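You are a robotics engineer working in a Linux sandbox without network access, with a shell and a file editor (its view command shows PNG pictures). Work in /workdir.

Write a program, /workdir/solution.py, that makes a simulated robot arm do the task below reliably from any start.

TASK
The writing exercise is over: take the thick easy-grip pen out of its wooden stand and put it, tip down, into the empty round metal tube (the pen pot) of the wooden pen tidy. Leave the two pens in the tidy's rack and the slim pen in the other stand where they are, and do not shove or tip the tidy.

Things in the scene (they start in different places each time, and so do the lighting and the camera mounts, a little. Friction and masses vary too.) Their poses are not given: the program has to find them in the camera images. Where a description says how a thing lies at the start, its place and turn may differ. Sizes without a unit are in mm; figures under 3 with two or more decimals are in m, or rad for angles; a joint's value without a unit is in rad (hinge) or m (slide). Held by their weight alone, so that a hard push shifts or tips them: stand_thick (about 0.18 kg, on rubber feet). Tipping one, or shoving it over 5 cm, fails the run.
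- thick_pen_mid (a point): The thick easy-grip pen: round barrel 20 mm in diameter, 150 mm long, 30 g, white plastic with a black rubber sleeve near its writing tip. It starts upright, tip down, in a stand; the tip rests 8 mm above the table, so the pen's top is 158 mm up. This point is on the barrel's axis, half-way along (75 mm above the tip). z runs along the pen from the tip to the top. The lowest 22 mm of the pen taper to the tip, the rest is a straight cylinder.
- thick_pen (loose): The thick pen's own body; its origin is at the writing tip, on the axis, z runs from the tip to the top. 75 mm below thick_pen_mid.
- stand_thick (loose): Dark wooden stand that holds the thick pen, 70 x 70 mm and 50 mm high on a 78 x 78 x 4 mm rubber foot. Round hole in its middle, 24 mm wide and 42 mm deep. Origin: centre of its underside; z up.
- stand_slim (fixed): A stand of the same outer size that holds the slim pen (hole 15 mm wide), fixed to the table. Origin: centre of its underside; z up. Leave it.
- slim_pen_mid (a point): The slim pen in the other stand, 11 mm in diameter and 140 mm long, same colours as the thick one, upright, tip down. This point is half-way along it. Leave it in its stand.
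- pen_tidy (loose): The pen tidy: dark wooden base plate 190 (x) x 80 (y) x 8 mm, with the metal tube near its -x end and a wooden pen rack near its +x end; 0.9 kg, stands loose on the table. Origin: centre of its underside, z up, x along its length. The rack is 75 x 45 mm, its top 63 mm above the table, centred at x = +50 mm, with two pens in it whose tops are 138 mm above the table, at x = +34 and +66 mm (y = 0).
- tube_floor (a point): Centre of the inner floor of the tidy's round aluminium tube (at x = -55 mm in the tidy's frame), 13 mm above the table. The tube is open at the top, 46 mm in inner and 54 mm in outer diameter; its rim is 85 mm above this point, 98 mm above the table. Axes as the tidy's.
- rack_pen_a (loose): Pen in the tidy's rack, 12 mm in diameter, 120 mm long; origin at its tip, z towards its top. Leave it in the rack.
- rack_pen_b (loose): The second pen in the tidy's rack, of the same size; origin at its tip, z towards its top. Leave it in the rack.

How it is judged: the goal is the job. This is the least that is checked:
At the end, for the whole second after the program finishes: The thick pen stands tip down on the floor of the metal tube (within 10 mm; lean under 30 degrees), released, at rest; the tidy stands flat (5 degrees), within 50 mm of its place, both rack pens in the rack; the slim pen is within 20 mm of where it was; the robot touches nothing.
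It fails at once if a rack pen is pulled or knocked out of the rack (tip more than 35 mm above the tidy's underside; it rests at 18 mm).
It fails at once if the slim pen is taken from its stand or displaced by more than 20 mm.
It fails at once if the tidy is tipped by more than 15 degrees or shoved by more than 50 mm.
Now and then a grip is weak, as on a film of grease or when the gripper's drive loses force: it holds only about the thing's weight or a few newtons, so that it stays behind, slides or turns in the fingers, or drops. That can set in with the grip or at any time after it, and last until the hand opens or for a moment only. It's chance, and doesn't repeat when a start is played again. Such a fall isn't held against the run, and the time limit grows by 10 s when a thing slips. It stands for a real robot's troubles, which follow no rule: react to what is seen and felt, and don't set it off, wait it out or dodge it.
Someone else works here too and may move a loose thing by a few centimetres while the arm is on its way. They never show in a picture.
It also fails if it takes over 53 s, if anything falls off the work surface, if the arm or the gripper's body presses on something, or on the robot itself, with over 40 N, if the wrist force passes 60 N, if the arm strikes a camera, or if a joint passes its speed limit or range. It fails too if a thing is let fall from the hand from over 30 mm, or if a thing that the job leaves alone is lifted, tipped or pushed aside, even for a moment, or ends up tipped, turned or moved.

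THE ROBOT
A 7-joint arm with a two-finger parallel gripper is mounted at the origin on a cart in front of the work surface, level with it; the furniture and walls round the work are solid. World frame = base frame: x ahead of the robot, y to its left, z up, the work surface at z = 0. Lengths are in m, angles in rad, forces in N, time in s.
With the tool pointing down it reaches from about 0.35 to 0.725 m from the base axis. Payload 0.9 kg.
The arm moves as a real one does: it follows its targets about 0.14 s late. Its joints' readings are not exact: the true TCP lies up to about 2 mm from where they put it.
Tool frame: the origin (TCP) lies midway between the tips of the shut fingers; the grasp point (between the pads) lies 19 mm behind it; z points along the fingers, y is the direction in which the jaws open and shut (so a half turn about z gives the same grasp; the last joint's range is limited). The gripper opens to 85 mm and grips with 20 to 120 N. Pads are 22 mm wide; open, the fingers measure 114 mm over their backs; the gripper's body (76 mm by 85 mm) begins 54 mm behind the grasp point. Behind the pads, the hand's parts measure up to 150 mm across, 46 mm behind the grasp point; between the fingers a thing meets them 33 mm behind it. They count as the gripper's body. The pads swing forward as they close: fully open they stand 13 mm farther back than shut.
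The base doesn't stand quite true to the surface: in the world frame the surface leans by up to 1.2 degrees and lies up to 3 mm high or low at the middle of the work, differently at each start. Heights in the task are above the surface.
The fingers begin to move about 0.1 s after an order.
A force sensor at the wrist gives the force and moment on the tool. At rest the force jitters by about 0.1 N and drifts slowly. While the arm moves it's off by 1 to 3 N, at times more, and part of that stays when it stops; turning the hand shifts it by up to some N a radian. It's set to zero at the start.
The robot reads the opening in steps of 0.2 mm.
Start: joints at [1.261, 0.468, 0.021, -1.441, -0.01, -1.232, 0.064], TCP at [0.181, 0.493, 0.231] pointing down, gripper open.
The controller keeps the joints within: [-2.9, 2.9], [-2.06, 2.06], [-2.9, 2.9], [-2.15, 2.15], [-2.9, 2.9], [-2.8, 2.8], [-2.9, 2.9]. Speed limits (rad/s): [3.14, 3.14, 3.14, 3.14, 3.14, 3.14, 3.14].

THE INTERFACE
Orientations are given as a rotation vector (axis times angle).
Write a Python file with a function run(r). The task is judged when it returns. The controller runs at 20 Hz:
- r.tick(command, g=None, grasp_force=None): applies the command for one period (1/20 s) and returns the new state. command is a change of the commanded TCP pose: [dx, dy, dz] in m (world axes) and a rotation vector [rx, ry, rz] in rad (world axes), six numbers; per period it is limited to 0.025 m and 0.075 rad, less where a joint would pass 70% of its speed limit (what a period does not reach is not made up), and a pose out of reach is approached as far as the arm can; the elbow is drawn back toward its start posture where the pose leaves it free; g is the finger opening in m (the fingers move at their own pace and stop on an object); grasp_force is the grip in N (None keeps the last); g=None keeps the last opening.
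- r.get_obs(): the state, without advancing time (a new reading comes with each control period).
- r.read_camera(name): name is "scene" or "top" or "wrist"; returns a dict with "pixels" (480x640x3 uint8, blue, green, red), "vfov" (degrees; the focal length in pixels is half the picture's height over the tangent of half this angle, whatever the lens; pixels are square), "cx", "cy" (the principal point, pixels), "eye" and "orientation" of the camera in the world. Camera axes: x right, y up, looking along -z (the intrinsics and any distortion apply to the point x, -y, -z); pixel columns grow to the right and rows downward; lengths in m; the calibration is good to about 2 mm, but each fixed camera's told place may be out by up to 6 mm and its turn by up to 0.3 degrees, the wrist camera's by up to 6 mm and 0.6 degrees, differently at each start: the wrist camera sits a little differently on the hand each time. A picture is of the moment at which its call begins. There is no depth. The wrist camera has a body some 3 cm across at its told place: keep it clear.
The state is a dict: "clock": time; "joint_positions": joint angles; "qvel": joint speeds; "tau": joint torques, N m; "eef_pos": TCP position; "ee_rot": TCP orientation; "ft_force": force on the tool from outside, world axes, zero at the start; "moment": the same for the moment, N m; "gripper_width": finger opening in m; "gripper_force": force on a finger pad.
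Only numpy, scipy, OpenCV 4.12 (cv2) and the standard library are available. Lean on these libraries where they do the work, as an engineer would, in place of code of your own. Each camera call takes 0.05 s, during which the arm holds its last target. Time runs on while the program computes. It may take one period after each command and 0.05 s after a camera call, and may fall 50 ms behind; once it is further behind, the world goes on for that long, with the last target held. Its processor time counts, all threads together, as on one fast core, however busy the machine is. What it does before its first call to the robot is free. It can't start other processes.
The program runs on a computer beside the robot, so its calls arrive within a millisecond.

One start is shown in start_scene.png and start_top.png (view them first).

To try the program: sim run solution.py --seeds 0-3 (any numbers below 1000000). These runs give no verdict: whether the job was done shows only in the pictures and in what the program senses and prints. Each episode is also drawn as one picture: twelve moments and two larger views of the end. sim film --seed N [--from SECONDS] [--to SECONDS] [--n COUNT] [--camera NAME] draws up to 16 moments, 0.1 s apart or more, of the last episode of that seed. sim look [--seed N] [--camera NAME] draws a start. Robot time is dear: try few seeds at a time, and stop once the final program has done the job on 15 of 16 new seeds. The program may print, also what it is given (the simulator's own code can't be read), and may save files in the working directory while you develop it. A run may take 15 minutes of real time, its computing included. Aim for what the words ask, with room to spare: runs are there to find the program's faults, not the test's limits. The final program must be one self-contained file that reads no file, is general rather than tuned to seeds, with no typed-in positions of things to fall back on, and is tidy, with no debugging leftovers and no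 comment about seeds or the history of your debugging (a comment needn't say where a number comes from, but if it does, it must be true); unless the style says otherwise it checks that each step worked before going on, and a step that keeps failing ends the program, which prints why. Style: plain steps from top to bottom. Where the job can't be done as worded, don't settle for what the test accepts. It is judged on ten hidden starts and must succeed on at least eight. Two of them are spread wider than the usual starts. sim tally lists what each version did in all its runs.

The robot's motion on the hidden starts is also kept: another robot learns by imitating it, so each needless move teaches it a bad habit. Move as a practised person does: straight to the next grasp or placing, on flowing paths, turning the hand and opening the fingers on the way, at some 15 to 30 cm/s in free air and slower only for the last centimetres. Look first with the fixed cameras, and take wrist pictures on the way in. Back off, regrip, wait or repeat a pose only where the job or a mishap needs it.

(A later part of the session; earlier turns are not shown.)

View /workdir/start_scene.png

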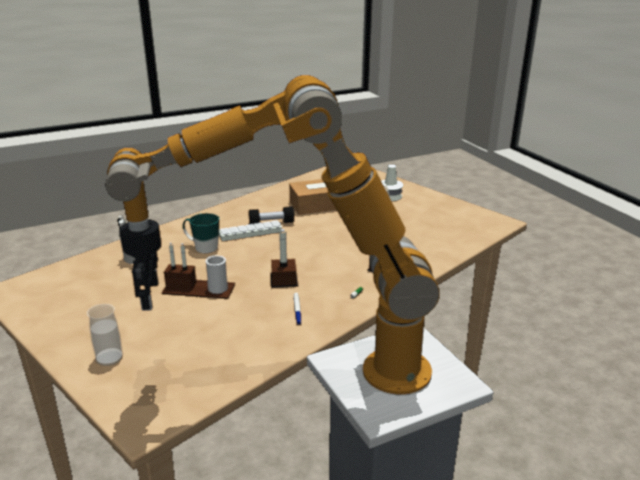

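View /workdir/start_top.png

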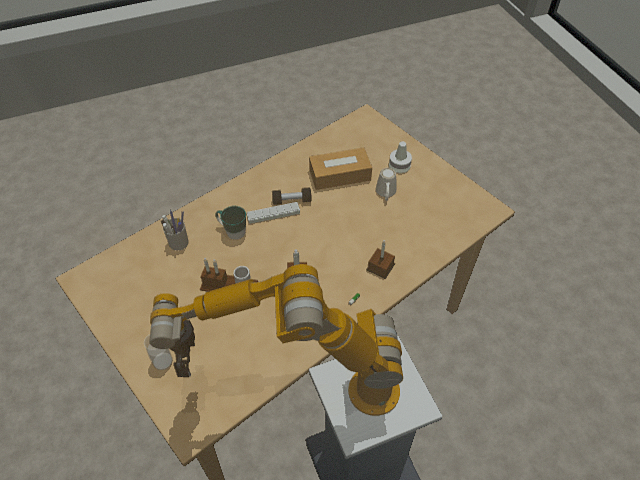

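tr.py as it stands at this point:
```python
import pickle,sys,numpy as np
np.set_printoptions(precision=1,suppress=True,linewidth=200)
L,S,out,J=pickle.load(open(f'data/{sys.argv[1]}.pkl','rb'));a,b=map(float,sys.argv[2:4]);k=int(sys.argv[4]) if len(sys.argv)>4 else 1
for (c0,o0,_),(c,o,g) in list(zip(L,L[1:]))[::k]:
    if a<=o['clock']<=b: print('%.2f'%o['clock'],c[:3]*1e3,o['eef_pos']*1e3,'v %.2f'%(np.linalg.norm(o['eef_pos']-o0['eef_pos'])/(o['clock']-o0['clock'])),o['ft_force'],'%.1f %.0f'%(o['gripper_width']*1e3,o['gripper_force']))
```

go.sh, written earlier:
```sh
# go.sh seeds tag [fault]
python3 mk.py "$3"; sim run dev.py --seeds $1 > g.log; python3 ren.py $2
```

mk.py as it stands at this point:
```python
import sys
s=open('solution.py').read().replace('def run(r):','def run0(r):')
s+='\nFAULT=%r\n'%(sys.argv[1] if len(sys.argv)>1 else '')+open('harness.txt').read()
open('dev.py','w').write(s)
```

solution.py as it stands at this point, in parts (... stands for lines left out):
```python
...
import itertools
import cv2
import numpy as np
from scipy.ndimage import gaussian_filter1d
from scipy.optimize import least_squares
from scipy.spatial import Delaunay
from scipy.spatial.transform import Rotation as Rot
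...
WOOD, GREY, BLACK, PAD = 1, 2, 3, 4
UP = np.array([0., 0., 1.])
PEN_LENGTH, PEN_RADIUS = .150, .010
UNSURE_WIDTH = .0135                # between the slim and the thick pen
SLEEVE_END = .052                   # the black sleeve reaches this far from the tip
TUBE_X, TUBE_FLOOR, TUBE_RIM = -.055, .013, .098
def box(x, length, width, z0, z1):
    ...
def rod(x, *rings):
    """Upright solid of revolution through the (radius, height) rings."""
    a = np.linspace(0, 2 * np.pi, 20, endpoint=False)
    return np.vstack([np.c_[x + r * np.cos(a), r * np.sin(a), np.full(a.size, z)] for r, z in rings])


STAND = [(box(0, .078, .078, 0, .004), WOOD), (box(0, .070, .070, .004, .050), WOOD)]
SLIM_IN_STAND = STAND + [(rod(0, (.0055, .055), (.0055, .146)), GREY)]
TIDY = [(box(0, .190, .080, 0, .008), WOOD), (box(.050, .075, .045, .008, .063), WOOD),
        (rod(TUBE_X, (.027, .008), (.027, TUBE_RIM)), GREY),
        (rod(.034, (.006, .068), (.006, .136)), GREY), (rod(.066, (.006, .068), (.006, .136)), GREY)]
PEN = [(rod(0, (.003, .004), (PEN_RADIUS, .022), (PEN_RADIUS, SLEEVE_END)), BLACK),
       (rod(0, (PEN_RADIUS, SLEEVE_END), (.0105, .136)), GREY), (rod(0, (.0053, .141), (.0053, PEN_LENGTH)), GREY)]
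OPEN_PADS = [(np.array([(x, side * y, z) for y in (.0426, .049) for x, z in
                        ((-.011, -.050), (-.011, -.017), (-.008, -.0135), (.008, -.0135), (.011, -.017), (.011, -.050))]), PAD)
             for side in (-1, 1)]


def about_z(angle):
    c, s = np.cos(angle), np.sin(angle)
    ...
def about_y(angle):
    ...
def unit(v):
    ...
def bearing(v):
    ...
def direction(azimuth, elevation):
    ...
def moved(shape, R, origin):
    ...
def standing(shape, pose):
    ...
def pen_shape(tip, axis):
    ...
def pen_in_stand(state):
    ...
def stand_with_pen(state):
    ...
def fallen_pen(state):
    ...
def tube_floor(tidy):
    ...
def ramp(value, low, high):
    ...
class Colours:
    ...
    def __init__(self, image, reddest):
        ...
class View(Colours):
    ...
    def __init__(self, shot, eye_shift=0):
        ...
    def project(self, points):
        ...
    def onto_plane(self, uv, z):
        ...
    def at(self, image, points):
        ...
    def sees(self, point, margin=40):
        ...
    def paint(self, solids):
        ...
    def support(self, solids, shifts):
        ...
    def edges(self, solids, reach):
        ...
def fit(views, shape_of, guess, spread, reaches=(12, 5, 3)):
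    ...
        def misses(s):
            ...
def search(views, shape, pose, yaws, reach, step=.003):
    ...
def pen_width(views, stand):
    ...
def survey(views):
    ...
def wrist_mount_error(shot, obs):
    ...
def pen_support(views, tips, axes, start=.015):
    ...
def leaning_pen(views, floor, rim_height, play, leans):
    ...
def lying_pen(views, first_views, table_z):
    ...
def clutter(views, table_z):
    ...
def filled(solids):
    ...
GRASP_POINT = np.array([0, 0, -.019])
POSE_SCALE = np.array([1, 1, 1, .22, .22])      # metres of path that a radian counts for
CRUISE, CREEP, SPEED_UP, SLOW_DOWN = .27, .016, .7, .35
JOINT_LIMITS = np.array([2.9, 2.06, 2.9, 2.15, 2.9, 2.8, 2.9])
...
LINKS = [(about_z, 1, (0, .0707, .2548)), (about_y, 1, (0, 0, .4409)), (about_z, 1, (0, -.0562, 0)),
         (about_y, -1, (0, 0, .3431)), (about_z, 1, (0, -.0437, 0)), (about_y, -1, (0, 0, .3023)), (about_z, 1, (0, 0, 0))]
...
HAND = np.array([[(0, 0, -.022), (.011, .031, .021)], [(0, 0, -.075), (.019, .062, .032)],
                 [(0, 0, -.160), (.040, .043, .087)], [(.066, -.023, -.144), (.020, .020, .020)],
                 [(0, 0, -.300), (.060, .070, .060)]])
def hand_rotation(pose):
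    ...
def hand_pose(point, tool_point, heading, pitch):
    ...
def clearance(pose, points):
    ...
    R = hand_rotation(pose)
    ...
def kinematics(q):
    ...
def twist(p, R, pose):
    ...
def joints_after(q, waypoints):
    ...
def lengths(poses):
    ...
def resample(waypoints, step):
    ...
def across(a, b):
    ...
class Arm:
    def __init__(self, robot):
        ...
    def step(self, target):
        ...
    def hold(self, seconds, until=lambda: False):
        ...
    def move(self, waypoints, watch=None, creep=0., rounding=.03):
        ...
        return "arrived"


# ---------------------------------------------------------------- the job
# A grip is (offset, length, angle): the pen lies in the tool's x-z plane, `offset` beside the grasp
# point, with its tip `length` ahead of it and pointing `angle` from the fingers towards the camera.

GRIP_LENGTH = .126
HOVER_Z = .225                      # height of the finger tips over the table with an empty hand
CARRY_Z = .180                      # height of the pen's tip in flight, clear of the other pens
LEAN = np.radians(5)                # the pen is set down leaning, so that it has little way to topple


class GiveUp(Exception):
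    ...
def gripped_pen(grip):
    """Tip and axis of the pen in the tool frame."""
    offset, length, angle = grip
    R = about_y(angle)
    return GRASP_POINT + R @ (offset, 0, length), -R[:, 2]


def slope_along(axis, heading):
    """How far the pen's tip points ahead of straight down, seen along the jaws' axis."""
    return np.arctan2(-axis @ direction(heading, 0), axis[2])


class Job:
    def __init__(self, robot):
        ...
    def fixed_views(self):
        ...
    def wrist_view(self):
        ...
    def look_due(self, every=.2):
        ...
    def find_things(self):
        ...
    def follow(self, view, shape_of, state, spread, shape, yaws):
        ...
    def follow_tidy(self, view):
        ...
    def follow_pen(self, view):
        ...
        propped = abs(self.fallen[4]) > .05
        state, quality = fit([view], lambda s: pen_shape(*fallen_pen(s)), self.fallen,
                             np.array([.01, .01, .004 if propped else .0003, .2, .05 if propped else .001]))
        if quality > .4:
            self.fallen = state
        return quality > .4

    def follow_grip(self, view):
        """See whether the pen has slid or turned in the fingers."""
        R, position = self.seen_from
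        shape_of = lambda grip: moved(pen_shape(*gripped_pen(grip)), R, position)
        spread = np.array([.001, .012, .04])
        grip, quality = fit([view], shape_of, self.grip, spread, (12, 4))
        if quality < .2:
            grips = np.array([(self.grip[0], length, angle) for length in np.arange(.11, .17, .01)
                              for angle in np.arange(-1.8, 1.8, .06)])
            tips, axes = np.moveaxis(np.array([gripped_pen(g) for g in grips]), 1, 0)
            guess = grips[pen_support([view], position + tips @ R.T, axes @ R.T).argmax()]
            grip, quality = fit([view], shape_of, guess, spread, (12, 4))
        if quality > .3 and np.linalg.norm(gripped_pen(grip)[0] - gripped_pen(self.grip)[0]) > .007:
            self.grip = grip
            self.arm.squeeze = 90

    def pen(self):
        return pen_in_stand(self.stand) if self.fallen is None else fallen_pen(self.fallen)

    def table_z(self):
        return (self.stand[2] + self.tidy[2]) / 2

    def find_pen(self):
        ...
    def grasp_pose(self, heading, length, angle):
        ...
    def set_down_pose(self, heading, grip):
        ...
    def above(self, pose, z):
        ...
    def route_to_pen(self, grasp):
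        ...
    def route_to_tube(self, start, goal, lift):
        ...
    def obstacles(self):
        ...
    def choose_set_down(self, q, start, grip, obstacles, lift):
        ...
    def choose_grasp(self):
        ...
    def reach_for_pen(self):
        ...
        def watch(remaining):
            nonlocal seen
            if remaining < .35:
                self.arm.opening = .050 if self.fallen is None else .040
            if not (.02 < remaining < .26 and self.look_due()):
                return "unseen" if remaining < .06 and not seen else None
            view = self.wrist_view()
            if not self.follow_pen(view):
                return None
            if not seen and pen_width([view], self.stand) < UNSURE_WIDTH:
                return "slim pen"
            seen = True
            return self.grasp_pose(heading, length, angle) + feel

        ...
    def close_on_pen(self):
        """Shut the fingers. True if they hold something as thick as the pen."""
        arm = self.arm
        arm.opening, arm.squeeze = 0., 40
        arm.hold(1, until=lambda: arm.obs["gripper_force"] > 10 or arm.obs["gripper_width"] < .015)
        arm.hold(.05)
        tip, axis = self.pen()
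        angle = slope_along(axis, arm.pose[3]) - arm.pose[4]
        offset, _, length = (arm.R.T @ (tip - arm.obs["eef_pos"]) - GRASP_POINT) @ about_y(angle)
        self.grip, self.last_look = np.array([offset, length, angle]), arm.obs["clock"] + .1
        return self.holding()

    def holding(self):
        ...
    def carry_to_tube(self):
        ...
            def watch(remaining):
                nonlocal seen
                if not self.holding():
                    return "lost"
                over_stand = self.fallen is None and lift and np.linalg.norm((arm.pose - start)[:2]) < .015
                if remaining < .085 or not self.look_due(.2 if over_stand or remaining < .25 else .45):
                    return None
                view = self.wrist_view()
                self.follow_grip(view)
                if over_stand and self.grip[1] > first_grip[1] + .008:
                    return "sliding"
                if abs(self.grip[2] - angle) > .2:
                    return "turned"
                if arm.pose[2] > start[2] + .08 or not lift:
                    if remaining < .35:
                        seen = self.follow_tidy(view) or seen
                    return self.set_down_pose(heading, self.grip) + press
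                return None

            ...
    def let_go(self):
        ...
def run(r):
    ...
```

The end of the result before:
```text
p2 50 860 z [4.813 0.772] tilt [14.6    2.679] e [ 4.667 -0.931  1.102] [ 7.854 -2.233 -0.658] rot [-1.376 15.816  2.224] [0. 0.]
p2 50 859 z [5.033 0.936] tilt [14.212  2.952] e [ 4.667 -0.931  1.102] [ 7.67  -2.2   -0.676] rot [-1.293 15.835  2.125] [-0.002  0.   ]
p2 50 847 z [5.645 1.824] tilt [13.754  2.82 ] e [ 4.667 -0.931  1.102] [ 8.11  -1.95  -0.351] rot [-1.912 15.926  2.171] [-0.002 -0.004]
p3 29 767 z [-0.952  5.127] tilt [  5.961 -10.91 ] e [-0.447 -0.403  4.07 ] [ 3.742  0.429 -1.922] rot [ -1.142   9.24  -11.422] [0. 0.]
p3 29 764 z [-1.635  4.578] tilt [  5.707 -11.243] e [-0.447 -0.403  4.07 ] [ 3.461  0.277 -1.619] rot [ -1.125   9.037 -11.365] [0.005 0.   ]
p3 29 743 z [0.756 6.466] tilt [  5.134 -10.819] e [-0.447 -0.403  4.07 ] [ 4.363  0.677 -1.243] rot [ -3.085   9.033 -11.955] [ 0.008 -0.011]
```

```bash
cd /workdir; python3 - <<'E'
s=open('solution.py').read()
s=s.replace("((-.011, -.050), (-.011, -.017), (-.008, -.0135), (.008, -.0135), (.011, -.017), (.011, -.050))","((-.011, -.052), (-.011, -.019), (-.008, -.0155), (.008, -.0155), (.011, -.019), (.011, -.052))")
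a=s.index("    def follow_grip");b=s.index("    def pen(self)")
s=s[:a]+'''    def seen_grip(self, view, guess):
        """The grip as a wrist picture shows it, or None."""
        R, position = self.seen_from
        shape_of = lambda grip: moved(pen_shape(*gripped_pen(grip)), R, position)
        spread = np.array([.001, .012, .04])
        grip, quality = fit([view], shape_of, guess, spread, (12, 4))
        if quality < .3:
            grips = np.array([(guess[0], length, angle) for length in np.arange(.11, .17, .01)
                              for angle in np.arange(-1.8, 1.8, .06)])
            tips, axes = np.moveaxis(np.array([gripped_pen(g) for g in grips]), 1, 0)
            guess = grips[pen_support([view], position + tips @ R.T, axes @ R.T).argmax()]
            grip, quality = fit([view], shape_of, guess, spread, (12, 4))
        return grip if quality > .3 else None

    def follow_grip(self, view):
        """If the pen has slid or turned in the fingers, allow for it and squeeze harder."""
        grip = self.seen_grip(view, self.grip + self.grip_bias)
        if grip is not None and grip_change(grip - self.grip_bias, self.grip) > .006:
            self.grip, self.arm.squeeze = grip - self.grip_bias, 90

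'''+s[b:]
s=s.replace('''def slope_along''','''def grip_change(a, b):
    return np.linalg.norm(gripped_pen(a)[0] - gripped_pen(b)[0])


def slope_along''')
s=s.replace("""        arm.hold(.05)
        tip, axis""","""        view = self.wrist_view()
        tip, axis""")
s=s.replace("""        self.grip, self.last_look = np.array([offset, length, angle]), arm.obs["clock"] + .1
""","""        self.grip, self.grip_bias = np.array([offset, length, angle]), np.zeros(3)
        seen = self.seen_grip(view, self.grip)
        if seen is not None and grip_change(seen, self.grip) < .01:
            self.grip_bias = seen - self.grip   # what the camera makes of a pen that has not moved yet
""")
open('solution.py','w').write(s)
s=open('harness.txt').read()
s=s.replace("(s.grip,s.arm.obs['gripper_width']","(s.grip,s.grip_bias,s.arm.obs['gripper_width']").replace("wrap(Arm,'move',lambda s:(s.pose,))","wrap(Arm,'move',lambda s:(s.pose,(s.obs['eef_pos']-s.pose[:3])*1e3))")
open('harness.txt','w').write(s)
E
cat > sm.py <<'E'
import pickle,sys,re,numpy as np
for n in sys.argv[1:]:
    L,S,out,J=pickle.load(open(f'data/{n}.pkl','rb'));print('==',n);last={}
    for i,o in enumerate(out):
        k=o.split()[1] if not o.startswith('  fit') else 'fit'
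        if k=='fit':continue
        if k.startswith('follow'):
            v=np.array(re.search(r'\[(.*?)\]',o)[1].split(),float)[:3]
            if k in last and np.abs(v-last[k]).max()<.004 and 'False' not in o: continue
            last[k]=v
        print('  ',o.replace('np.float64',''))
E
bash go.sh 2-9 b | grep -v drawn; python3 sm.py b{2..9}
```

```text
seed 2: ran (10.34 s, 0.44 s of it while the program computed)
  peaks (forces smoothed over 0.04 s; joint_speed as a share of its limit): {'wrist_N': 12.68, 'joint_speed': 0.33}
  printed:
    The pen is in the tube.
    end 8.14
seed 3: ran (13.27 s, 0.28 s of it while the program computed)
  peaks (forces smoothed over 0.04 s; joint_speed as a share of its limit): {'wrist_N': 7.19, 'joint_speed': 0.26}
  printed:
    The pen is in the tube.
    end 11.07
seed 4: ran (10.51 s, 0.36 s of it while the program computed)
  peaks (forces smoothed over 0.04 s; joint_speed as a share of its limit): {'wrist_N': 11.99, 'joint_speed': 0.25}
  printed:
    The pen is in the tube.
    end 8.31
seed 5: ran (11.57 s, 0.27 s of it while the program computed)
  peaks (forces smoothed over 0.04 s; joint_speed as a share of its limit): {'wrist_N': 2.08, 'joint_speed': 0.26}
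  printed:
    The pen is in the tube.
    end 9.37
seed 6: ran (11.11 s, 0.31 s of it while the program computed)
  peaks (forces smoothed over 0.04 s; joint_speed as a share of its limit): {'wrist_N': 11.7, 'joint_speed': 0.25}
  printed:
    The pen is in the tube.
    end 8.91
seed 7: ran (12.57 s, 0.28 s of it while the program computed)
  peaks (forces smoothed over 0.04 s; joint_speed as a share of its limit): {'wrist_N': 7.34, 'joint_speed': 0.24}
  printed:
    The pen is in the tube.
    end 10.38
seed 8: ran (11.45 s, 0.25 s of it while the program computed)
  peaks (forces smoothed over 0.04 s; joint_speed as a share of its limit): {'wrist_N': 14.81, 'joint_speed': 0.26}
  printed:
    The pen is in the tube.
    end 9.25
seed 9: ran (11.76 s, 0.26 s of it while the program computed)
  peaks (forces smoothed over 0.04 s; joint_speed as a share of its limit): {'wrist_N': 4.95, 'joint_speed': 0.27}
  printed:
    The pen is in the tube.
    end 9.56
8 run

== b2
   0.47 find_things None [0.525 0.106 0.    5.027] [0.58  0.3   0.    1.047 0.    0.   ] [ 0.528 -0.238  0.     1.309] [ 4.655 -0.975 -1.082]
   0.47 choose_grasp ((0.47758426679812627), 0.126, 0)
   1.82 follow_pen False [0.58  0.3   0.    1.047 0.    0.   ]
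   2.02 follow_pen True [ 0.58   0.296  0.001  1.014 -0.014 -0.003]
   2.62 follow_pen True [ 0.576  0.297  0.003  1.006 -0.02  -0.013]
   3.27 move arrived [0.574 0.297 0.119 0.478 0.026] [0.303 0.295 3.538]
   3.67 close_on_pen True [-0.     0.126  0.   ] [ 0.002 -0.005 -0.025] 0.019006000000000002 [ 0.289  0.032 -0.119]
   3.87 follow_grip None [-0.     0.126  0.   ]
   4.33 follow_tidy False [0.508 0.158 0.013]
   4.54 follow_tidy False [0.508 0.158 0.013]
   4.79 follow_tidy True [0.51  0.151 0.013]
   6.89 move touched [0.502 0.152 0.122 0.302 0.087] [ 0.408  0.114 -0.691]
   6.89 carry_to_tube True
   7.99 move arrived [0.498 0.151 0.205 0.302 0.087] [ 0.094  0.246 -2.278]
   8.14 follow_tidy True [0.51  0.155 0.017]
   8.14 leaning 2.31 [19.628  0.     0.   ] [-0.358  0.     0.934]
   8.14 leaning -1.02 [3.29 3.29 0.  ] [-0.111 -0.111  0.988]
   8.14 find_pen True
== b3
   0.42 find_things None [0.562 0.296 0.    1.187] [ 0.409 -0.258  0.     1.309  0.     0.   ] [0.635 0.024 0.    1.047] [-0.393 -0.404  2.047]
   0.42 choose_grasp ((-0.562282756582984), 0.126, 0)
   3.48 follow_pen False [ 0.409 -0.258  0.     1.309  0.     0.   ]
   3.67 follow_pen True [ 0.408 -0.257 -0.008  1.505 -0.041 -0.034]
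   4.92 move arrived [ 0.405 -0.253  0.11  -0.562  0.026] [ 0.082 -0.225  4.27 ]
   5.33 close_on_pen True [0.    0.125 0.   ] [ 0.002 -0.004 -0.021] 0.019006000000000002 [-0.16   0.238 -0.737]
   5.53 follow_grip None [0.    0.125 0.   ]
   7.47 follow_tidy True [0.534 0.247 0.012]
   8.43 follow_tidy True [0.538 0.246 0.013]
   9.82 move touched [0.529 0.242 0.12  0.425 0.087] [ 0.018  0.031 -0.817]
   9.82 carry_to_tube True
   10.93 move arrived [0.525 0.24  0.205 0.425 0.087] [ 0.141  0.632 -2.73 ]
   11.07 leaning 2.18 [0.401 0.231 0.   ] [-0.135 -0.078  0.988]
   11.07 leaning -0.67 [4.494 1.204 0.   ] [-0.151 -0.04   0.988]
   11.07 find_pen True
== b4
   0.51 find_things None [0.58  0.045 0.    6.074] [0.56  0.228 0.    1.309 0.    0.   ] [ 0.443 -0.248  0.     1.309] [-1.61  -0.176 -4.212]
   0.51 choose_grasp ((0.3874231525904189), 0.126, 0)
   1.96 follow_pen False [0.56  0.228 0.    1.309 0.    0.   ]
   2.16 follow_pen True [ 0.569  0.225 -0.003  1.342 -0.01   0.039]
   2.76 follow_pen True [ 0.564  0.225 -0.002  1.343  0.017  0.011]
   3.41 move arrived [ 0.564  0.225  0.114  0.387 -0.004] [0.272 0.491 3.662]
   3.81 close_on_pen True [-0.     0.126  0.   ] [ 0.003 -0.007 -0.019] 0.019006000000000002 [ 0.231  0.1   -0.261]
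   4.01 follow_grip None [-0.     0.126  0.   ]
   4.61 follow_tidy True [0.529 0.053 0.014]
   5.56 follow_tidy True [0.526 0.057 0.014]
   7.06 move touched [0.517 0.056 0.119 0.106 0.087] [ 0.566  0.033 -0.744]
   7.06 carry_to_tube True
   8.16 move arrived [0.513 0.056 0.205 0.106 0.087] [-0.007  0.25  -2.715]
   8.31 leaning 1.94 [9.776 0.    0.   ] [-0.259  0.     0.966]
   8.31 leaning -1.85 [1.204 4.494 0.   ] [-0.04  -0.151  0.988]
   8.31 find_pen True
== b5
   0.42 find_things None [ 0.513 -0.3    0.     0.209] [ 0.509 -0.041  0.     1.047  0.     0.   ] [0.616 0.256 0.    0.524] [-3.941 -1.533 -2.727]
   0.42 choose_grasp ((-0.08127103564822442), 0.126, 0)
   2.62 follow_pen False [ 0.509 -0.041  0.     1.047  0.     0.   ]
   4.07 move arrived [ 0.507 -0.042  0.113 -0.081  0.01 ] [ 0.273 -0.053  3.517]
   4.47 close_on_pen True [0.    0.125 0.   ] [ 0.002 -0.006 -0.02 ] 0.019006000000000002 [-0.078  0.058 -0.783]
   4.67 follow_grip None [0.    0.125 0.   ]
   5.72 follow_tidy True [ 0.472 -0.319  0.009]
   8.07 move arrived [ 0.461 -0.312  0.107 -0.596  0.087] [0.333 0.242 2.691]
   8.07 carry_to_tube True
   9.22 move arrived [ 0.458 -0.31   0.205 -0.596  0.087] [-0.023  0.415 -3.209]
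   9.37 leaning 2.05 [ 4.888 -8.466  0.   ] [-0.129  0.224  0.966]
   9.37 leaning -1.94 [ 0.625 -2.332  0.   ] [-0.027  0.101  0.995]
   9.37 find_pen True
== b6
   0.46 find_things None [ 0.514 -0.185  0.     5.794] [ 0.573 -0.015  0.     0.     0.     0.   ] [0.615 0.349 0.    0.   ] [ 0.05  -1.99   3.788]
   0.46 choose_grasp ((-0.02645883351766566), 0.126, 0)
   2.66 follow_pen False [ 0.573 -0.015  0.     0.     0.     0.   ]
   2.86 follow_pen True [ 0.559 -0.015 -0.002  0.264  0.019  0.012]
   4.11 move arrived [ 0.556 -0.013  0.116 -0.026 -0.002] [0.328 0.03  3.433]
   4.51 close_on_pen True [0.    0.125 0.   ] [ 0.003 -0.006 -0.024] 0.019006000000000002 [-0.072 -0.059 -1.002]
   4.71 follow_grip None [0.    0.125 0.   ]
   5.31 follow_tidy True [ 0.457 -0.158  0.015]
   7.66 move touched [ 0.446 -0.152  0.121 -0.329  0.087] [ 0.618 -0.235 -0.888]
   7.66 carry_to_tube True
   8.76 move arrived [ 0.442 -0.15   0.205 -0.329  0.087] [-0.055  0.725 -2.458]
   8.91 follow_tidy True [ 0.455 -0.154  0.015]
   8.91 leaning 1.59 [0. 0. 0.] [-0.07   0.     0.998]
   8.91 leaning -1.25 [0.    2.414 0.   ] [-0.    -0.105  0.995]
   8.91 find_pen True
== b7
   0.42 find_things None [0.409 0.39  0.    2.932] [ 0.627 -0.075  0.     1.047  0.     0.   ] [ 0.447 -0.162  0.     0.524] [-0.137  1.463  1.026]
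   0.42 choose_grasp ((-0.11976629474596591), 0.126, 0)
   2.92 follow_pen False [ 0.627 -0.075  0.     1.047  0.     0.   ]
   3.33 follow_pen True [ 0.622 -0.075  0.     1.047 -0.009 -0.025]
   4.38 move arrived [ 0.619 -0.074  0.115 -0.12   0.018] [ 0.178 -0.051  3.592]
   4.78 close_on_pen True [0.    0.125 0.   ] [ 0.003 -0.006 -0.02 ] 0.019006000000000002 [-0.131 -0.103 -1.137]
   4.97 follow_grip None [0.    0.125 0.   ]
   6.92 follow_tidy True [0.449 0.38  0.017]
   7.33 follow_tidy True [0.453 0.38  0.019]
   9.12 move touched [0.447 0.374 0.125 0.685 0.087] [ 0.077  0.074 -0.758]
   9.12 carry_to_tube True
   10.22 move arrived [0.444 0.372 0.205 0.685 0.087] [ 0.394  0.113 -1.816]
   10.38 leaning 2.35 [8.466 4.888 0.   ] [-0.224 -0.129  0.966]
   10.38 leaning -1.29 [ 2.326 -4.029  0.   ] [-0.078  0.135  0.988]
   10.38 find_pen True
== b8
   0.40 find_things None [ 0.536 -0.24   0.     0.838] [0.465 0.221 0.    0.    0.    0.   ] [ 0.65  -0.096  0.     1.047] [1.662 1.981 1.018]
   0.40 choose_grasp ((0.44343077442939605), 0.126, 0)
   1.60 follow_pen False [0.465 0.221 0.    0.    0.    0.   ]
   1.80 follow_pen True [ 0.461  0.218 -0.003  0.134  0.012 -0.024]
   2.20 follow_pen True [ 0.457  0.219 -0.004  0.133  0.001  0.001]
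   3.05 move arrived [0.455 0.22  0.112 0.443 0.01 ] [0.467 0.066 3.681]
   3.45 close_on_pen True [-0.     0.126  0.   ] [ 0.003 -0.008 -0.027] 0.019006000000000002 [0.233 0.138 0.101]
   3.65 follow_grip None [-0.     0.126  0.   ]
   5.60 follow_tidy True [ 0.498 -0.283  0.015]
   6.50 follow_tidy True [ 0.495 -0.279  0.011]
   8.00 move touched [ 0.487 -0.275  0.117 -0.513  0.087] [ 0.62  -0.511 -0.814]
   8.00 carry_to_tube True
   9.10 move arrived [ 0.483 -0.273  0.205 -0.513  0.087] [-0.065  0.319 -2.998]
   9.25 leaning 2.29 [ 0.447 -0.12   0.   ] [-0.151  0.04   0.988]
   9.25 leaning -1.35 [4.029 2.326 0.   ] [-0.135 -0.078  0.988]
   9.25 find_pen True
== b9
   0.41 find_things None [0.568 0.206 0.    1.396] [ 0.455 -0.109  0.     1.309  0.     0.   ] [ 0.495 -0.323  0.     0.524] [ 0.066 -2.451  1.395]
   0.41 choose_grasp ((-0.23398477563848027), 0.126, 0)
   2.86 follow_pen False [ 0.455 -0.109  0.     1.309  0.     0.   ]
   3.06 follow_pen True [ 0.452 -0.115 -0.004  1.401 -0.006 -0.025]
   3.66 follow_pen True [ 0.449 -0.111 -0.004  1.389 -0.009  0.019]
   4.26 move arrived [ 0.448 -0.109  0.114 -0.234  0.012] [0.245 0.337 3.827]
   4.66 close_on_pen True [ 0.     0.125 -0.   ] [ 0.003 -0.007 -0.022] 0.019006000000000002 [-0.092  0.134 -0.831]
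   4.86 follow_grip None [ 0.     0.125 -0.   ]
   5.91 follow_tidy True [0.554 0.155 0.011]
   8.26 move arrived [0.547 0.151 0.108 0.266 0.087] [0.352 0.294 2.831]
   8.26 carry_to_tube True
   9.41 move arrived [0.543 0.15  0.205 0.266 0.087] [-0.318  0.949 -3.133]
   9.56 leaning 2.11 [9.443 2.53  0.   ] [-0.25  -0.067  0.966]
   9.56 leaning -1.18 [4.029 2.326 0.   ] [-0.135 -0.078  0.988]
   9.56 find_pen True
```

```bash
cd /workdir; python3 tr.py b5 4.3 4.8; python3 tr.py b5 7.5 8.4;echo; python3 tr.py b9 4.5 4.9; python3 tr.py b9 7.8 8.5; cat > fin.py <<'E'
import pickle,sys,numpy as np,cv2
T=[]
for n in sys.argv[1:]:
    L,S,out,J=pickle.load(open(f'data/{n}.pkl','rb'));W=[c['pixels'] for k,c,o in S if k=='wrist']
    im=np.vstack([W[-2][130:400,200:500],W[-1][130:400,200:500]]);im=np.uint8(255*(im/255)**.7);cv2.putText(im,n,(5,20),0,.6,(0,0,255),2);T.append(im if len(sys.argv)<14 else im[270:])
T+=[T[0]*0]*(-len(T)%6)
cv2.imwrite('m.png',np.vstack([np.hstack(T[k:k+6]) for k in range(0,len(T),6)]))
E
python3 fin.py a0 a1 b{2..9}
```

View /workdir/m.png

```text
4.32 [0. 0. 0.] [507.3 -41.9 113. ] v 0.01 [ 3.7 -1.6  0.1] 29.2 0
4.37 [0. 0. 0.] [507.2 -41.9 112.6] v 0.01 [ 4.3 -1.4  0.2] 21.7 0
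4.42 [0. 0. 0.] [507.2 -42.  112.2] v 0.01 [ 4.  -1.3  2.8] 19.0 41
4.52 [-0.   0.   1.7] [507.2 -42.  112.4] v 0.00 [ 3.7 -1.8  1.4] 19.0 41
4.57 [-0.   0.   3.5] [507.2 -41.9 112.7] v 0.01 [ 3.8 -1.3 -0.2] 19.0 40
4.62 [-0.1  0.   5.2] [507.6 -41.9 113.8] v 0.02 [ 4.7 -1.1 -0.6] 19.0 40
4.72 [-0.2  0.  17.5] [505.3 -41.7 118.8] v 0.05 [ 3.7 -1.  -0.5] 19.0 40
4.77 [-0.1  0.  10.5] [505.1 -41.6 123.4] v 0.09 [ 3.4 -1.1 -2.4] 19.0 40
7.52 [-0.   0.  -0.8] [ 461.8 -312.1  118.8] v 0.02 [ 4.  -2.4  0.2] 19.9 6
7.57 [-0.   0.  -0.8] [ 461.8 -312.   117.9] v 0.02 [ 3.9 -2.7  0.1] 19.9 6
7.62 [-0.   0.  -0.8] [ 461.7 -312.1  117. ] v 0.02 [ 3.9 -3.1 -0.1] 19.9 6
7.67 [-0.   0.  -0.8] [ 461.7 -312.   116.1] v 0.02 [ 3.6 -2.6 -0.1] 19.9 6
7.72 [-0.   0.  -0.8] [ 461.6 -312.   115.2] v 0.02 [ 4.1 -2.7 -0. ] 19.9 6
7.77 [-0.   0.  -0.8] [ 461.6 -312.   114.3] v 0.02 [ 4.2 -2.5  0.1] 19.9 6
7.82 [-0.   0.  -0.8] [ 461.6 -312.   113.5] v 0.02 [ 3.7 -2.7 -0.2] 19.9 6
7.87 [-0.   0.  -0.8] [ 461.6 -312.   112.6] v 0.02 [ 4.  -2.9 -0.1] 19.9 6
7.92 [-0.   0.  -0.8] [ 461.6 -312.   111.9] v 0.02 [ 4.4 -2.7  0.7] 19.9 6
7.97 [-0.   0.  -0.8] [ 461.6 -312.1  111.1] v 0.02 [ 4.2 -2.4  0.9] 19.9 6
8.02 [-0.   0.  -0.8] [ 461.7 -312.1  110.4] v 0.02 [ 4.3 -2.1  0.7] 19.9 6
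8.07 [-0.   0.  -0.6] [ 461.7 -312.1  109.5] v 0.02 [ 4.3 -2.6  0.9] 19.9 6
8.12 [0. 0. 0.] [ 461.7 -312.   108.7] v 0.02 [ 4.2 -2.9  0.7] 19.9 6
8.17 [0. 0. 0.] [ 461.6 -312.   108.1] v 0.01 [ 3.9 -2.5  0.9] 19.9 6
8.22 [0. 0. 0.] [ 461.5 -311.9  107.6] v 0.01 [ 3.9 -2.6  0.1] 25.6 0
8.27 [0. 0. 0.] [ 461.4 -311.9  107.3] v 0.01 [ 4.  -2.4  0.3] 33.1 0
8.32 [-0.1  0.1  1.7] [ 461.4 -311.9  107. ] v 0.01 [ 4.1 -2.6  0.3] 40.4 0
8.37 [-0.3  0.2  3.5] [ 461.3 -311.9  106.8] v 0.00 [ 4.  -2.5  0.3] 48.0 0

4.51 [0. 0. 0.] [ 448.4 -108.6  113.9] v 0.01 [-4.1 -2.2 -0.1] 29.2 0
4.56 [0. 0. 0.] [ 448.3 -108.7  113.5] v 0.01 [-4.  -2.3  0.3] 21.7 0
4.61 [0. 0. 0.] [ 448.3 -108.8  113.2] v 0.01 [-4.1 -2.6  2.6] 19.0 40
4.71 [-0.   0.   1.7] [ 448.3 -108.8  113.3] v 0.00 [-4.  -3.   1.1] 19.0 40
4.76 [-0.   0.   3.5] [ 448.3 -108.8  113.7] v 0.01 [-3.8 -3.  -0.4] 19.0 40
4.81 [-0.1  0.   5.2] [ 448.6 -108.8  114.7] v 0.02 [-3.2 -2.8 -0.6] 19.0 40
7.81 [-0.  -0.  -0.8] [547.9 151.6 118.6] v 0.02 [-2.1 -2.4 -0.4] 19.7 8
7.86 [-0.  -0.  -0.8] [547.9 151.5 117.8] v 0.02 [-2.1 -2.3 -1. ] 19.7 8
7.91 [-0.  -0.  -0.8] [547.9 151.5 116.9] v 0.02 [-2.4 -2.4 -0.6] 19.7 8
7.96 [-0.  -0.  -0.8] [547.8 151.5 116.1] v 0.02 [-2.1 -2.2 -0.1] 19.7 8
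8.01 [-0.  -0.  -0.8] [547.8 151.5 115.2] v 0.02 [-2.2 -2.4 -0.3] 19.7 8
8.06 [-0.  -0.  -0.8] [547.8 151.4 114.4] v 0.02 [-2.1 -2.3  0.3] 19.7 8
8.11 [-0.  -0.  -0.8] [547.9 151.5 113.7] v 0.01 [-2.6 -2.4  0.7] 19.7 8
8.16 [-0.  -0.  -0.8] [547.9 151.5 112.9] v 0.02 [-2.2 -2.4  0.8] 19.7 8
8.21 [-0.  -0.  -0.8] [547.9 151.5 112.2] v 0.02 [-2.1 -2.5  0.8] 19.7 8
8.26 [-0.  -0.  -0.8] [547.9 151.5 111.3] v 0.02 [-2.  -2.7  0.9] 19.7 8
8.31 [0. 0. 0.] [547.8 151.5 110.4] v 0.02 [-2.3 -2.3  1.1] 19.7 8
8.36 [0. 0. 0.] [548.  151.5 110.1] v 0.01 [-3.7 -2.2  6.9] 19.0 41
8.41 [0. 0. 0.] [548.  151.4 109.7] v 0.01 [-2.5 -2.3  0. ] 25.0 0
8.46 [0. 0. 0.] [547.6 151.4 109.1] v 0.01 [-2.6 -2.5 -0.5] 32.3 0
```

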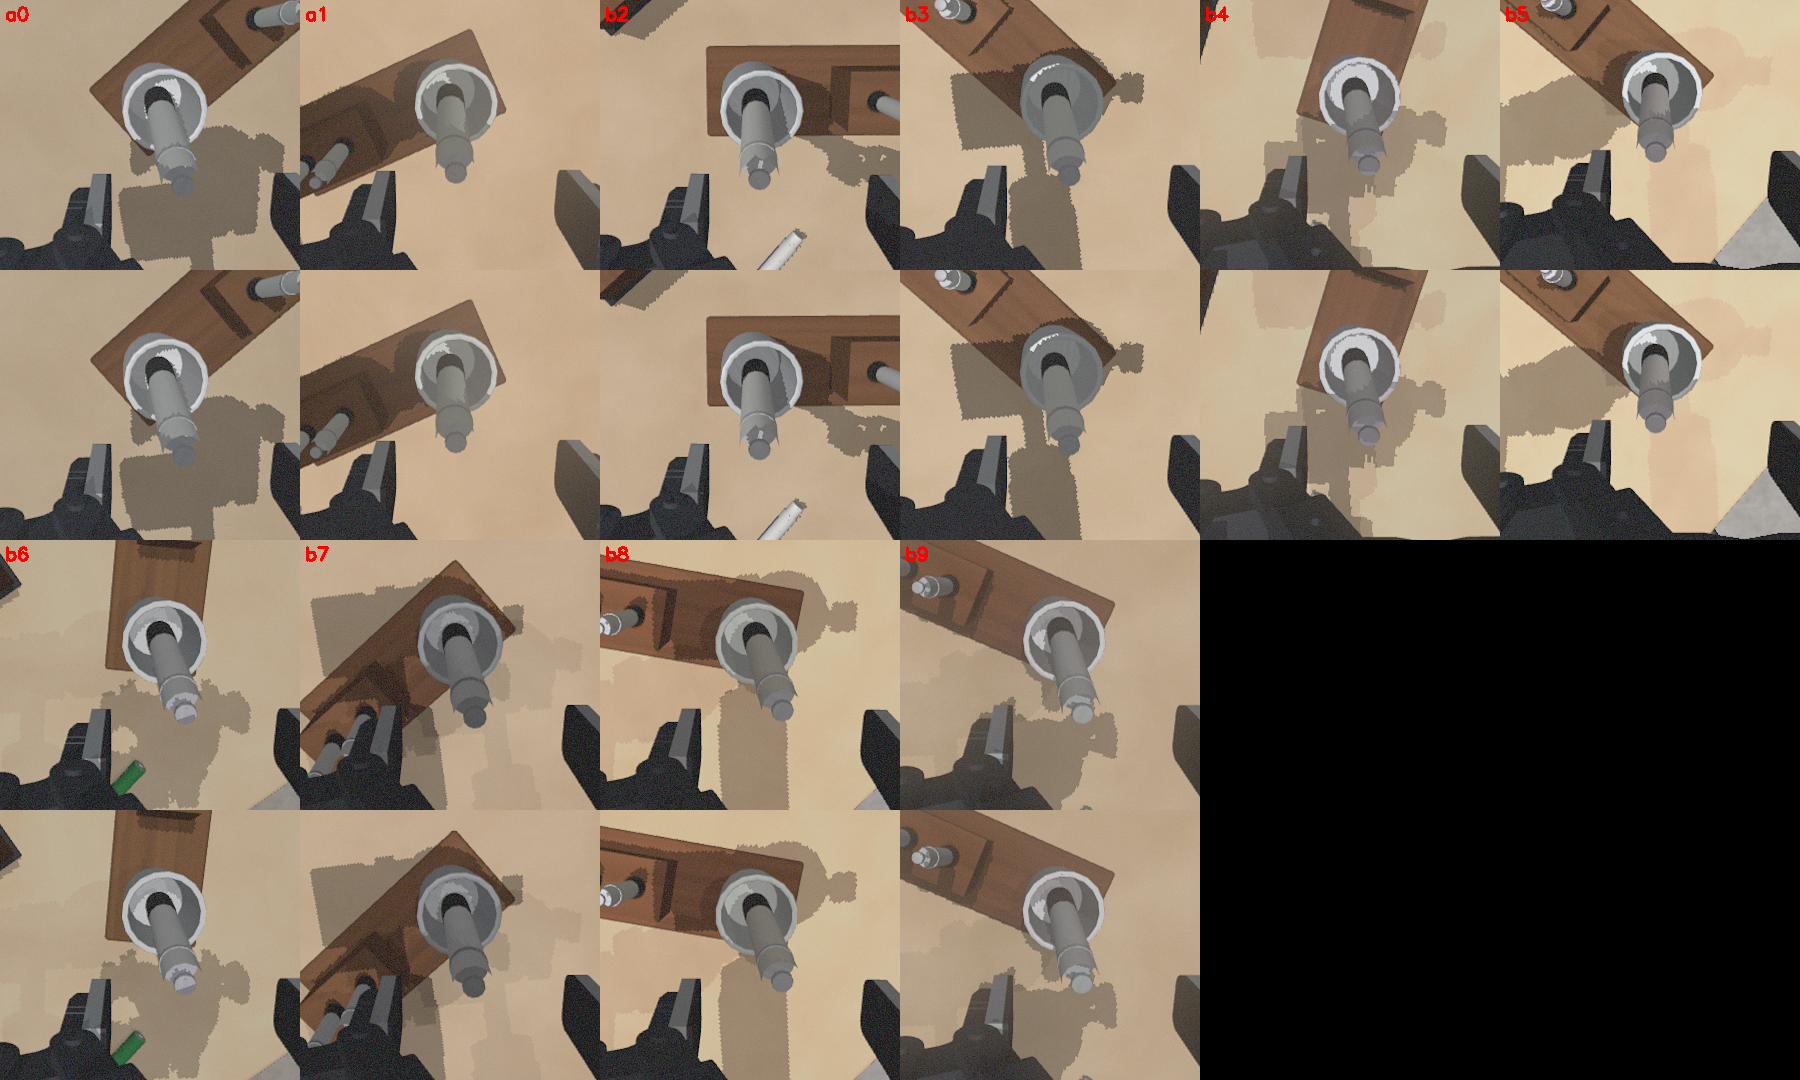

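```bash
cd /workdir; python3 - <<'E'
import pickle
for n in('b5','b9'):
    L=pickle.load(open(f'data/{n}.pkl','rb'))[0];print([(round(o['clock'],2),round(o['gripper_force'])) for c,o,g in L if 0<o['gripper_force']<35][:5])
s=open('solution.py').read()
s=s.replace("""                    return "lost"
""","""                    return "lost"
                if arm.obs["gripper_force"] < 20:
                    arm.squeeze = 90
""").replace("GRIP_LENGTH = .126","GRIP_LENGTH = .127")
open('solution.py','w').write(s)
E
bash go.sh 10-13 c '0.9+u*0.8' | grep -v drawn; python3 sm.py c{10..13}
```

```text
[(5.02, 16), (5.12, 6), (5.17, 6), (5.22, 6), (5.32, 6)]
[(4.91, 9), (4.96, 8), (5.01, 8), (5.11, 8), (5.16, 8)]
seed 10: ran (9.12 s, 0.32 s of it while the program computed)
  peaks (forces smoothed over 0.04 s; joint_speed as a share of its limit): {'wrist_N': 2.67, 'joint_speed': 0.26}
  printed:
    The pen slipped.
    The pen is in the tube.
    end 6.92
seed 11: ran (18.57 s, 1.62 s of it while the program computed)
  peaks (forces smoothed over 0.04 s; joint_speed as a share of its limit): {'wrist_N': 7.79, 'joint_speed': 0.5}
  printed:
    The pen slipped.
    The pen is in the tube.
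    end 16.37
seed 12: ran (22.82 s, 2.77 s of it while the program computed)
  peaks (forces smoothed over 0.04 s; joint_speed as a share of its limit): {'wrist_N': 7.13, 'joint_speed': 0.52}
  printed:
    The pen slipped.
    The pen is in the tube.
    end 20.62
seed 13: ran (9.07 s, 0.28 s of it while the program computed)
  peaks (forces smoothed over 0.04 s; joint_speed as a share of its limit): {'wrist_N': 2.05, 'joint_speed': 0.24}
  printed:
    The pen slipped.
    The pen is in the tube.
    end 6.88
4 run

== c10
   0.47 find_things None [ 0.491  0.227  0.    -0.07 ] [ 0.498 -0.06   0.     0.785  0.     0.   ] [ 0.588 -0.245  0.     0.262] [ 3.251  3.583 -3.659]
   0.47 choose_grasp ((-0.1200209955076242), 0.127, 0)
   2.72 follow_pen False [ 0.498 -0.06   0.     0.785  0.     0.   ]
   3.32 follow_pen True [ 0.494 -0.057 -0.     0.718  0.    -0.017]
   4.17 move arrived [ 0.492 -0.056  0.114 -0.12   0.005] [ 0.291 -0.189  3.837]
   4.57 close_on_pen True [0.    0.126 0.   ] [ 0.004 -0.01  -0.03 ] 0.019006000000000002 [ 0.017  0.343 -0.686]
   4.77 follow_grip None [0.    0.126 0.   ]
   5.82 follow_tidy True [0.429 0.232 0.018]
   5.87 INJECT [0.469 0.042 0.282]
   6.17 follow_grip None [-0.002  0.219 -0.015]
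   6.42 move lost [0.425 0.202 0.322 0.435 0.087] [  7.279 -30.63  -15.57 ]
   6.42 carry_to_tube False
   6.92 leaning 1.48 [-4.888 -8.466  0.   ] [0.129 0.224 0.966]
   6.92 leaning -1.25 [-4.494  1.204  0.   ] [ 0.151 -0.04   0.988]
   6.92 find_pen True
== c11
   0.41 find_things None [ 0.434 -0.362  0.     3.979] [0.456 0.196 0.    1.047 0.    0.   ] [ 0.466 -0.062  0.     1.047] [ 4.676 -1.724 -1.865]
   0.41 choose_grasp ((0.4066210699359516), 0.127, 0)
   1.66 follow_pen False [0.456 0.196 0.    1.047 0.    0.   ]
   1.86 follow_pen True [ 0.471  0.186 -0.014  1.022 -0.009  0.014]
   2.26 follow_pen True [ 0.466  0.19  -0.012  1.025 -0.008 -0.017]
   2.46 follow_pen True [ 0.464  0.193 -0.007  1.023 -0.006  0.028]
   3.11 move arrived [0.461 0.193 0.109 0.407 0.024] [0.149 0.847 3.02 ]
   3.51 close_on_pen True [-0.     0.127  0.   ] [ 0.003 -0.008 -0.026] 0.019006000000000002 [ 0.084  0.224 -0.389]
   3.71 follow_grip None [-0.     0.127  0.   ]
   4.86 INJECT [0.459 0.085 0.282]
   5.21 follow_grip None [-0.     0.185  0.078]
   5.31 move lost [ 0.458 -0.062  0.302 -0.098  0.028] [  0.483  35.373 -17.649]
   5.31 carry_to_tube False
   5.81 follow_tidy False [ 0.471 -0.321  0.013]
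   5.81 leaning -0.12 [  9.814 -16.999   0.   ] [-0.179  0.31   0.934]
   5.81 leaning -2.35 [0.    4.652 0.   ] [-0.    -0.156  0.988]
   6.43 lying 1.4095137119293213 [ 0.346 -0.062  0.007  5.445  0.   ]
   6.43 follow_pen True [ 0.343 -0.066  0.007  5.481  0.   ]
   6.58 follow_tidy False [ 0.471 -0.321  0.013]
   6.58 leaning -0.1 [  9.814 -16.999   0.   ] [-0.179  0.31   0.934]
   6.58 leaning -2.36 [0.    4.652 0.   ] [-0.    -0.156  0.988]
   7.08 lying 1.5518250465393066 [ 0.34  -0.062  0.007  5.585  0.   ]
   7.08 find_pen False
   7.26 choose_grasp ((-0.7931811497846009), 0.112, -1.5)
   8.11 follow_pen True [ 0.342 -0.062  0.007  5.488  0.   ]
   9.66 move touched [ 0.371 -0.084  0.008 -0.793 -0.071] [ 0.147  0.002 -1.431]
   10.06 close_on_pen True [ 0.021  0.111 -1.5  ] [-0.001  0.     0.002] 0.016575 [-1.418  0.859 -1.086]
   10.51 follow_grip None [ 0.021  0.111 -1.5  ]
   12.82 follow_tidy False [ 0.471 -0.321  0.013]
   12.97 follow_tidy False [ 0.471 -0.321  0.013]
   13.17 follow_tidy False [ 0.471 -0.321  0.013]
   13.37 follow_tidy False [ 0.471 -0.321  0.013]
   14.82 move touched [ 0.474 -0.31   0.123 -1.908  1.587] [ 0.312 -0.069 -0.605]
   14.82 carry_to_tube True
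   16.22 move arrived [ 0.491 -0.263  0.205 -1.908  1.587] [ 0.181  0.337 -2.195]
   16.37 follow_tidy False [ 0.471 -0.321  0.013]
   16.37 leaning 1.7 [-13.879 -13.879   0.   ] [0.253 0.253 0.934]
   16.37 leaning -1.31 [-4.494 -1.204  0.   ] [0.151 0.04  0.988]
   16.37 find_pen True
== c12
   0.48 find_things None [0.516 0.295 0.    5.445] [ 0.514 -0.071  0.     1.047  0.     0.   ] [ 0.423 -0.237  0.     1.309] [-1.848  0.302  3.228]
   0.48 choose_grasp ((-0.1382308703493335), 0.127, 0)
   2.78 follow_pen False [ 0.514 -0.071  0.     1.047  0.     0.   ]
   3.38 follow_pen True [ 0.511 -0.066 -0.001  1.245 -0.023 -0.   ]
   4.23 move arrived [ 0.508 -0.065  0.116 -0.138  0.034] [ 0.257 -0.158  4.032]
   4.63 close_on_pen True [0.    0.126 0.   ] [ 0.003 -0.008 -0.031] 0.019006000000000002 [ 0.005  0.285 -0.669]
   4.83 follow_grip None [0.    0.126 0.   ]
   6.33 follow_tidy True [0.476 0.341 0.01 ]
   6.33 INJECT [0.486 0.127 0.282]
   6.73 move lost [0.474 0.279 0.278 0.503 0.08 ] [  2.581 -39.085   2.202]
   6.73 carry_to_tube False
   7.23 leaning 0.24 [0.447 0.12  0.   ] [-0.151 -0.04   0.988]
   7.23 leaning -0.74 [2.091 1.207 0.   ] [-0.091 -0.052  0.995]
   7.71 lying 2.517192840576172 [0.412 0.382 0.009 1.815 0.   ]
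   7.71 follow_pen True [ 0.409  0.381  0.009  1.819 -0.   ]
   7.86 leaning 0.24 [0.447 0.12  0.   ] [-0.151 -0.04   0.988]
   7.86 leaning -0.78 [0.101 0.174 0.   ] [-0.026 -0.045  0.999]
   8.28 lying 2.8449323177337646 [0.346 0.358 0.01  1.815 0.   ]
   8.28 follow_pen True [0.337 0.36  0.01  1.825 0.   ]
   8.43 leaning 0.26 [0.447 0.12  0.   ] [-0.151 -0.04   0.988]
   8.43 leaning -0.79 [0.101 0.174 0.   ] [-0.026 -0.045  0.999]
   8.93 lying 2.783385753631592 [0.298 0.346 0.01  1.815 0.   ]
   8.93 follow_pen True [0.292 0.348 0.01  1.83  0.   ]
   9.08 leaning 0.28 [0.447 0.12  0.   ] [-0.151 -0.04   0.988]
   9.08 leaning -0.78 [0.142 0.142 0.   ] [-0.037 -0.037  0.999]
   9.54 lying 2.4096529483795166 [0.268 0.34  0.01  1.815 0.   ]
   9.54 follow_pen True [ 0.262  0.34   0.01   1.828 -0.   ]
   9.69 leaning 0.26 [0.447 0.12  0.   ] [-0.151 -0.04   0.988]
   9.69 leaning -0.8 [-0.101  0.174  0.   ] [ 0.026 -0.045  0.999]
   10.14 lying 2.2193729877471924 [0.256 0.34  0.01  1.815 0.   ]
   10.14 follow_pen True [ 0.255  0.339  0.01   1.828 -0.   ]
   10.14 find_pen False
   10.28 choose_grasp ((-1.3139765424535972), 0.122, 0.7)
   12.18 follow_pen True [ 0.253  0.344  0.01   1.835 -0.   ]
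   13.18 follow_pen True [0.253 0.348 0.009 1.826 0.   ]
   13.38 follow_pen True [ 0.253  0.344  0.004  1.831 -0.   ]
   14.47 move arrived [ 0.245  0.376  0.002 -1.314  0.871] [0.047 0.028 2.391]
   14.78 close_on_pen True [-0.01   0.122  0.7  ] [-0.     0.001 -0.009] 0.019227 [ 0.086 -0.125  0.569]
   15.22 follow_grip None [-0.01   0.122  0.7  ]
   17.02 follow_tidy True [0.482 0.344 0.007]
   17.52 follow_tidy True [0.482 0.342 0.016]
   17.93 follow_tidy True [0.482 0.342 0.012]
   19.27 move touched [ 0.471  0.345  0.121 -0.254 -0.613] [-0.056  0.21  -0.639]
   19.27 carry_to_tube True
   20.48 move arrived [ 0.499  0.338  0.205 -0.254 -0.613] [ 0.351 -0.121 -2.649]
   20.62 leaning 2.1 [18.96  5.08  0.  ] [-0.346 -0.093  0.934]
   20.62 leaning -0.64 [ 4.029 -2.326  0.   ] [-0.135  0.078  0.988]
   20.62 find_pen True
== c13
   0.42 find_things None [0.59  0.296 0.    3.351] [ 0.61  -0.085  0.     1.309  0.     0.   ] [ 0.439 -0.353  0.     1.047] [ 0.196 -3.     2.69 ]
   0.42 choose_grasp ((-0.13800635698323482), 0.127, 0)
   2.92 follow_pen False [ 0.61  -0.085  0.     1.309  0.     0.   ]
   3.12 follow_pen True [ 0.6   -0.081 -0.002  1.314  0.005 -0.036]
   3.73 follow_pen True [ 0.596 -0.08  -0.004  1.313 -0.004  0.004]
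   4.38 move arrived [ 0.595 -0.08   0.114 -0.138  0.012] [0.338 0.194 3.188]
   4.78 close_on_pen True [0.    0.126 0.   ] [ 0.003 -0.007 -0.025] 0.019006000000000002 [-0.138 -0.011 -1.339]
   4.97 follow_grip None [0.    0.126 0.   ]
   5.92 INJECT [ 0.601 -0.011  0.279]
   6.38 move lost [0.617 0.138 0.28  0.194 0.055] [ -3.606 -34.402   3.43 ]
   6.38 carry_to_tube False
   6.88 follow_tidy True [0.632 0.309 0.013]
   6.88 leaning 0.84 [0. 0. 0.] [-0.049 -0.049  0.998]
   6.88 leaning -1.47 [-4.029  2.326  0.   ] [ 0.135 -0.078  0.988]
   6.88 find_pen True
```

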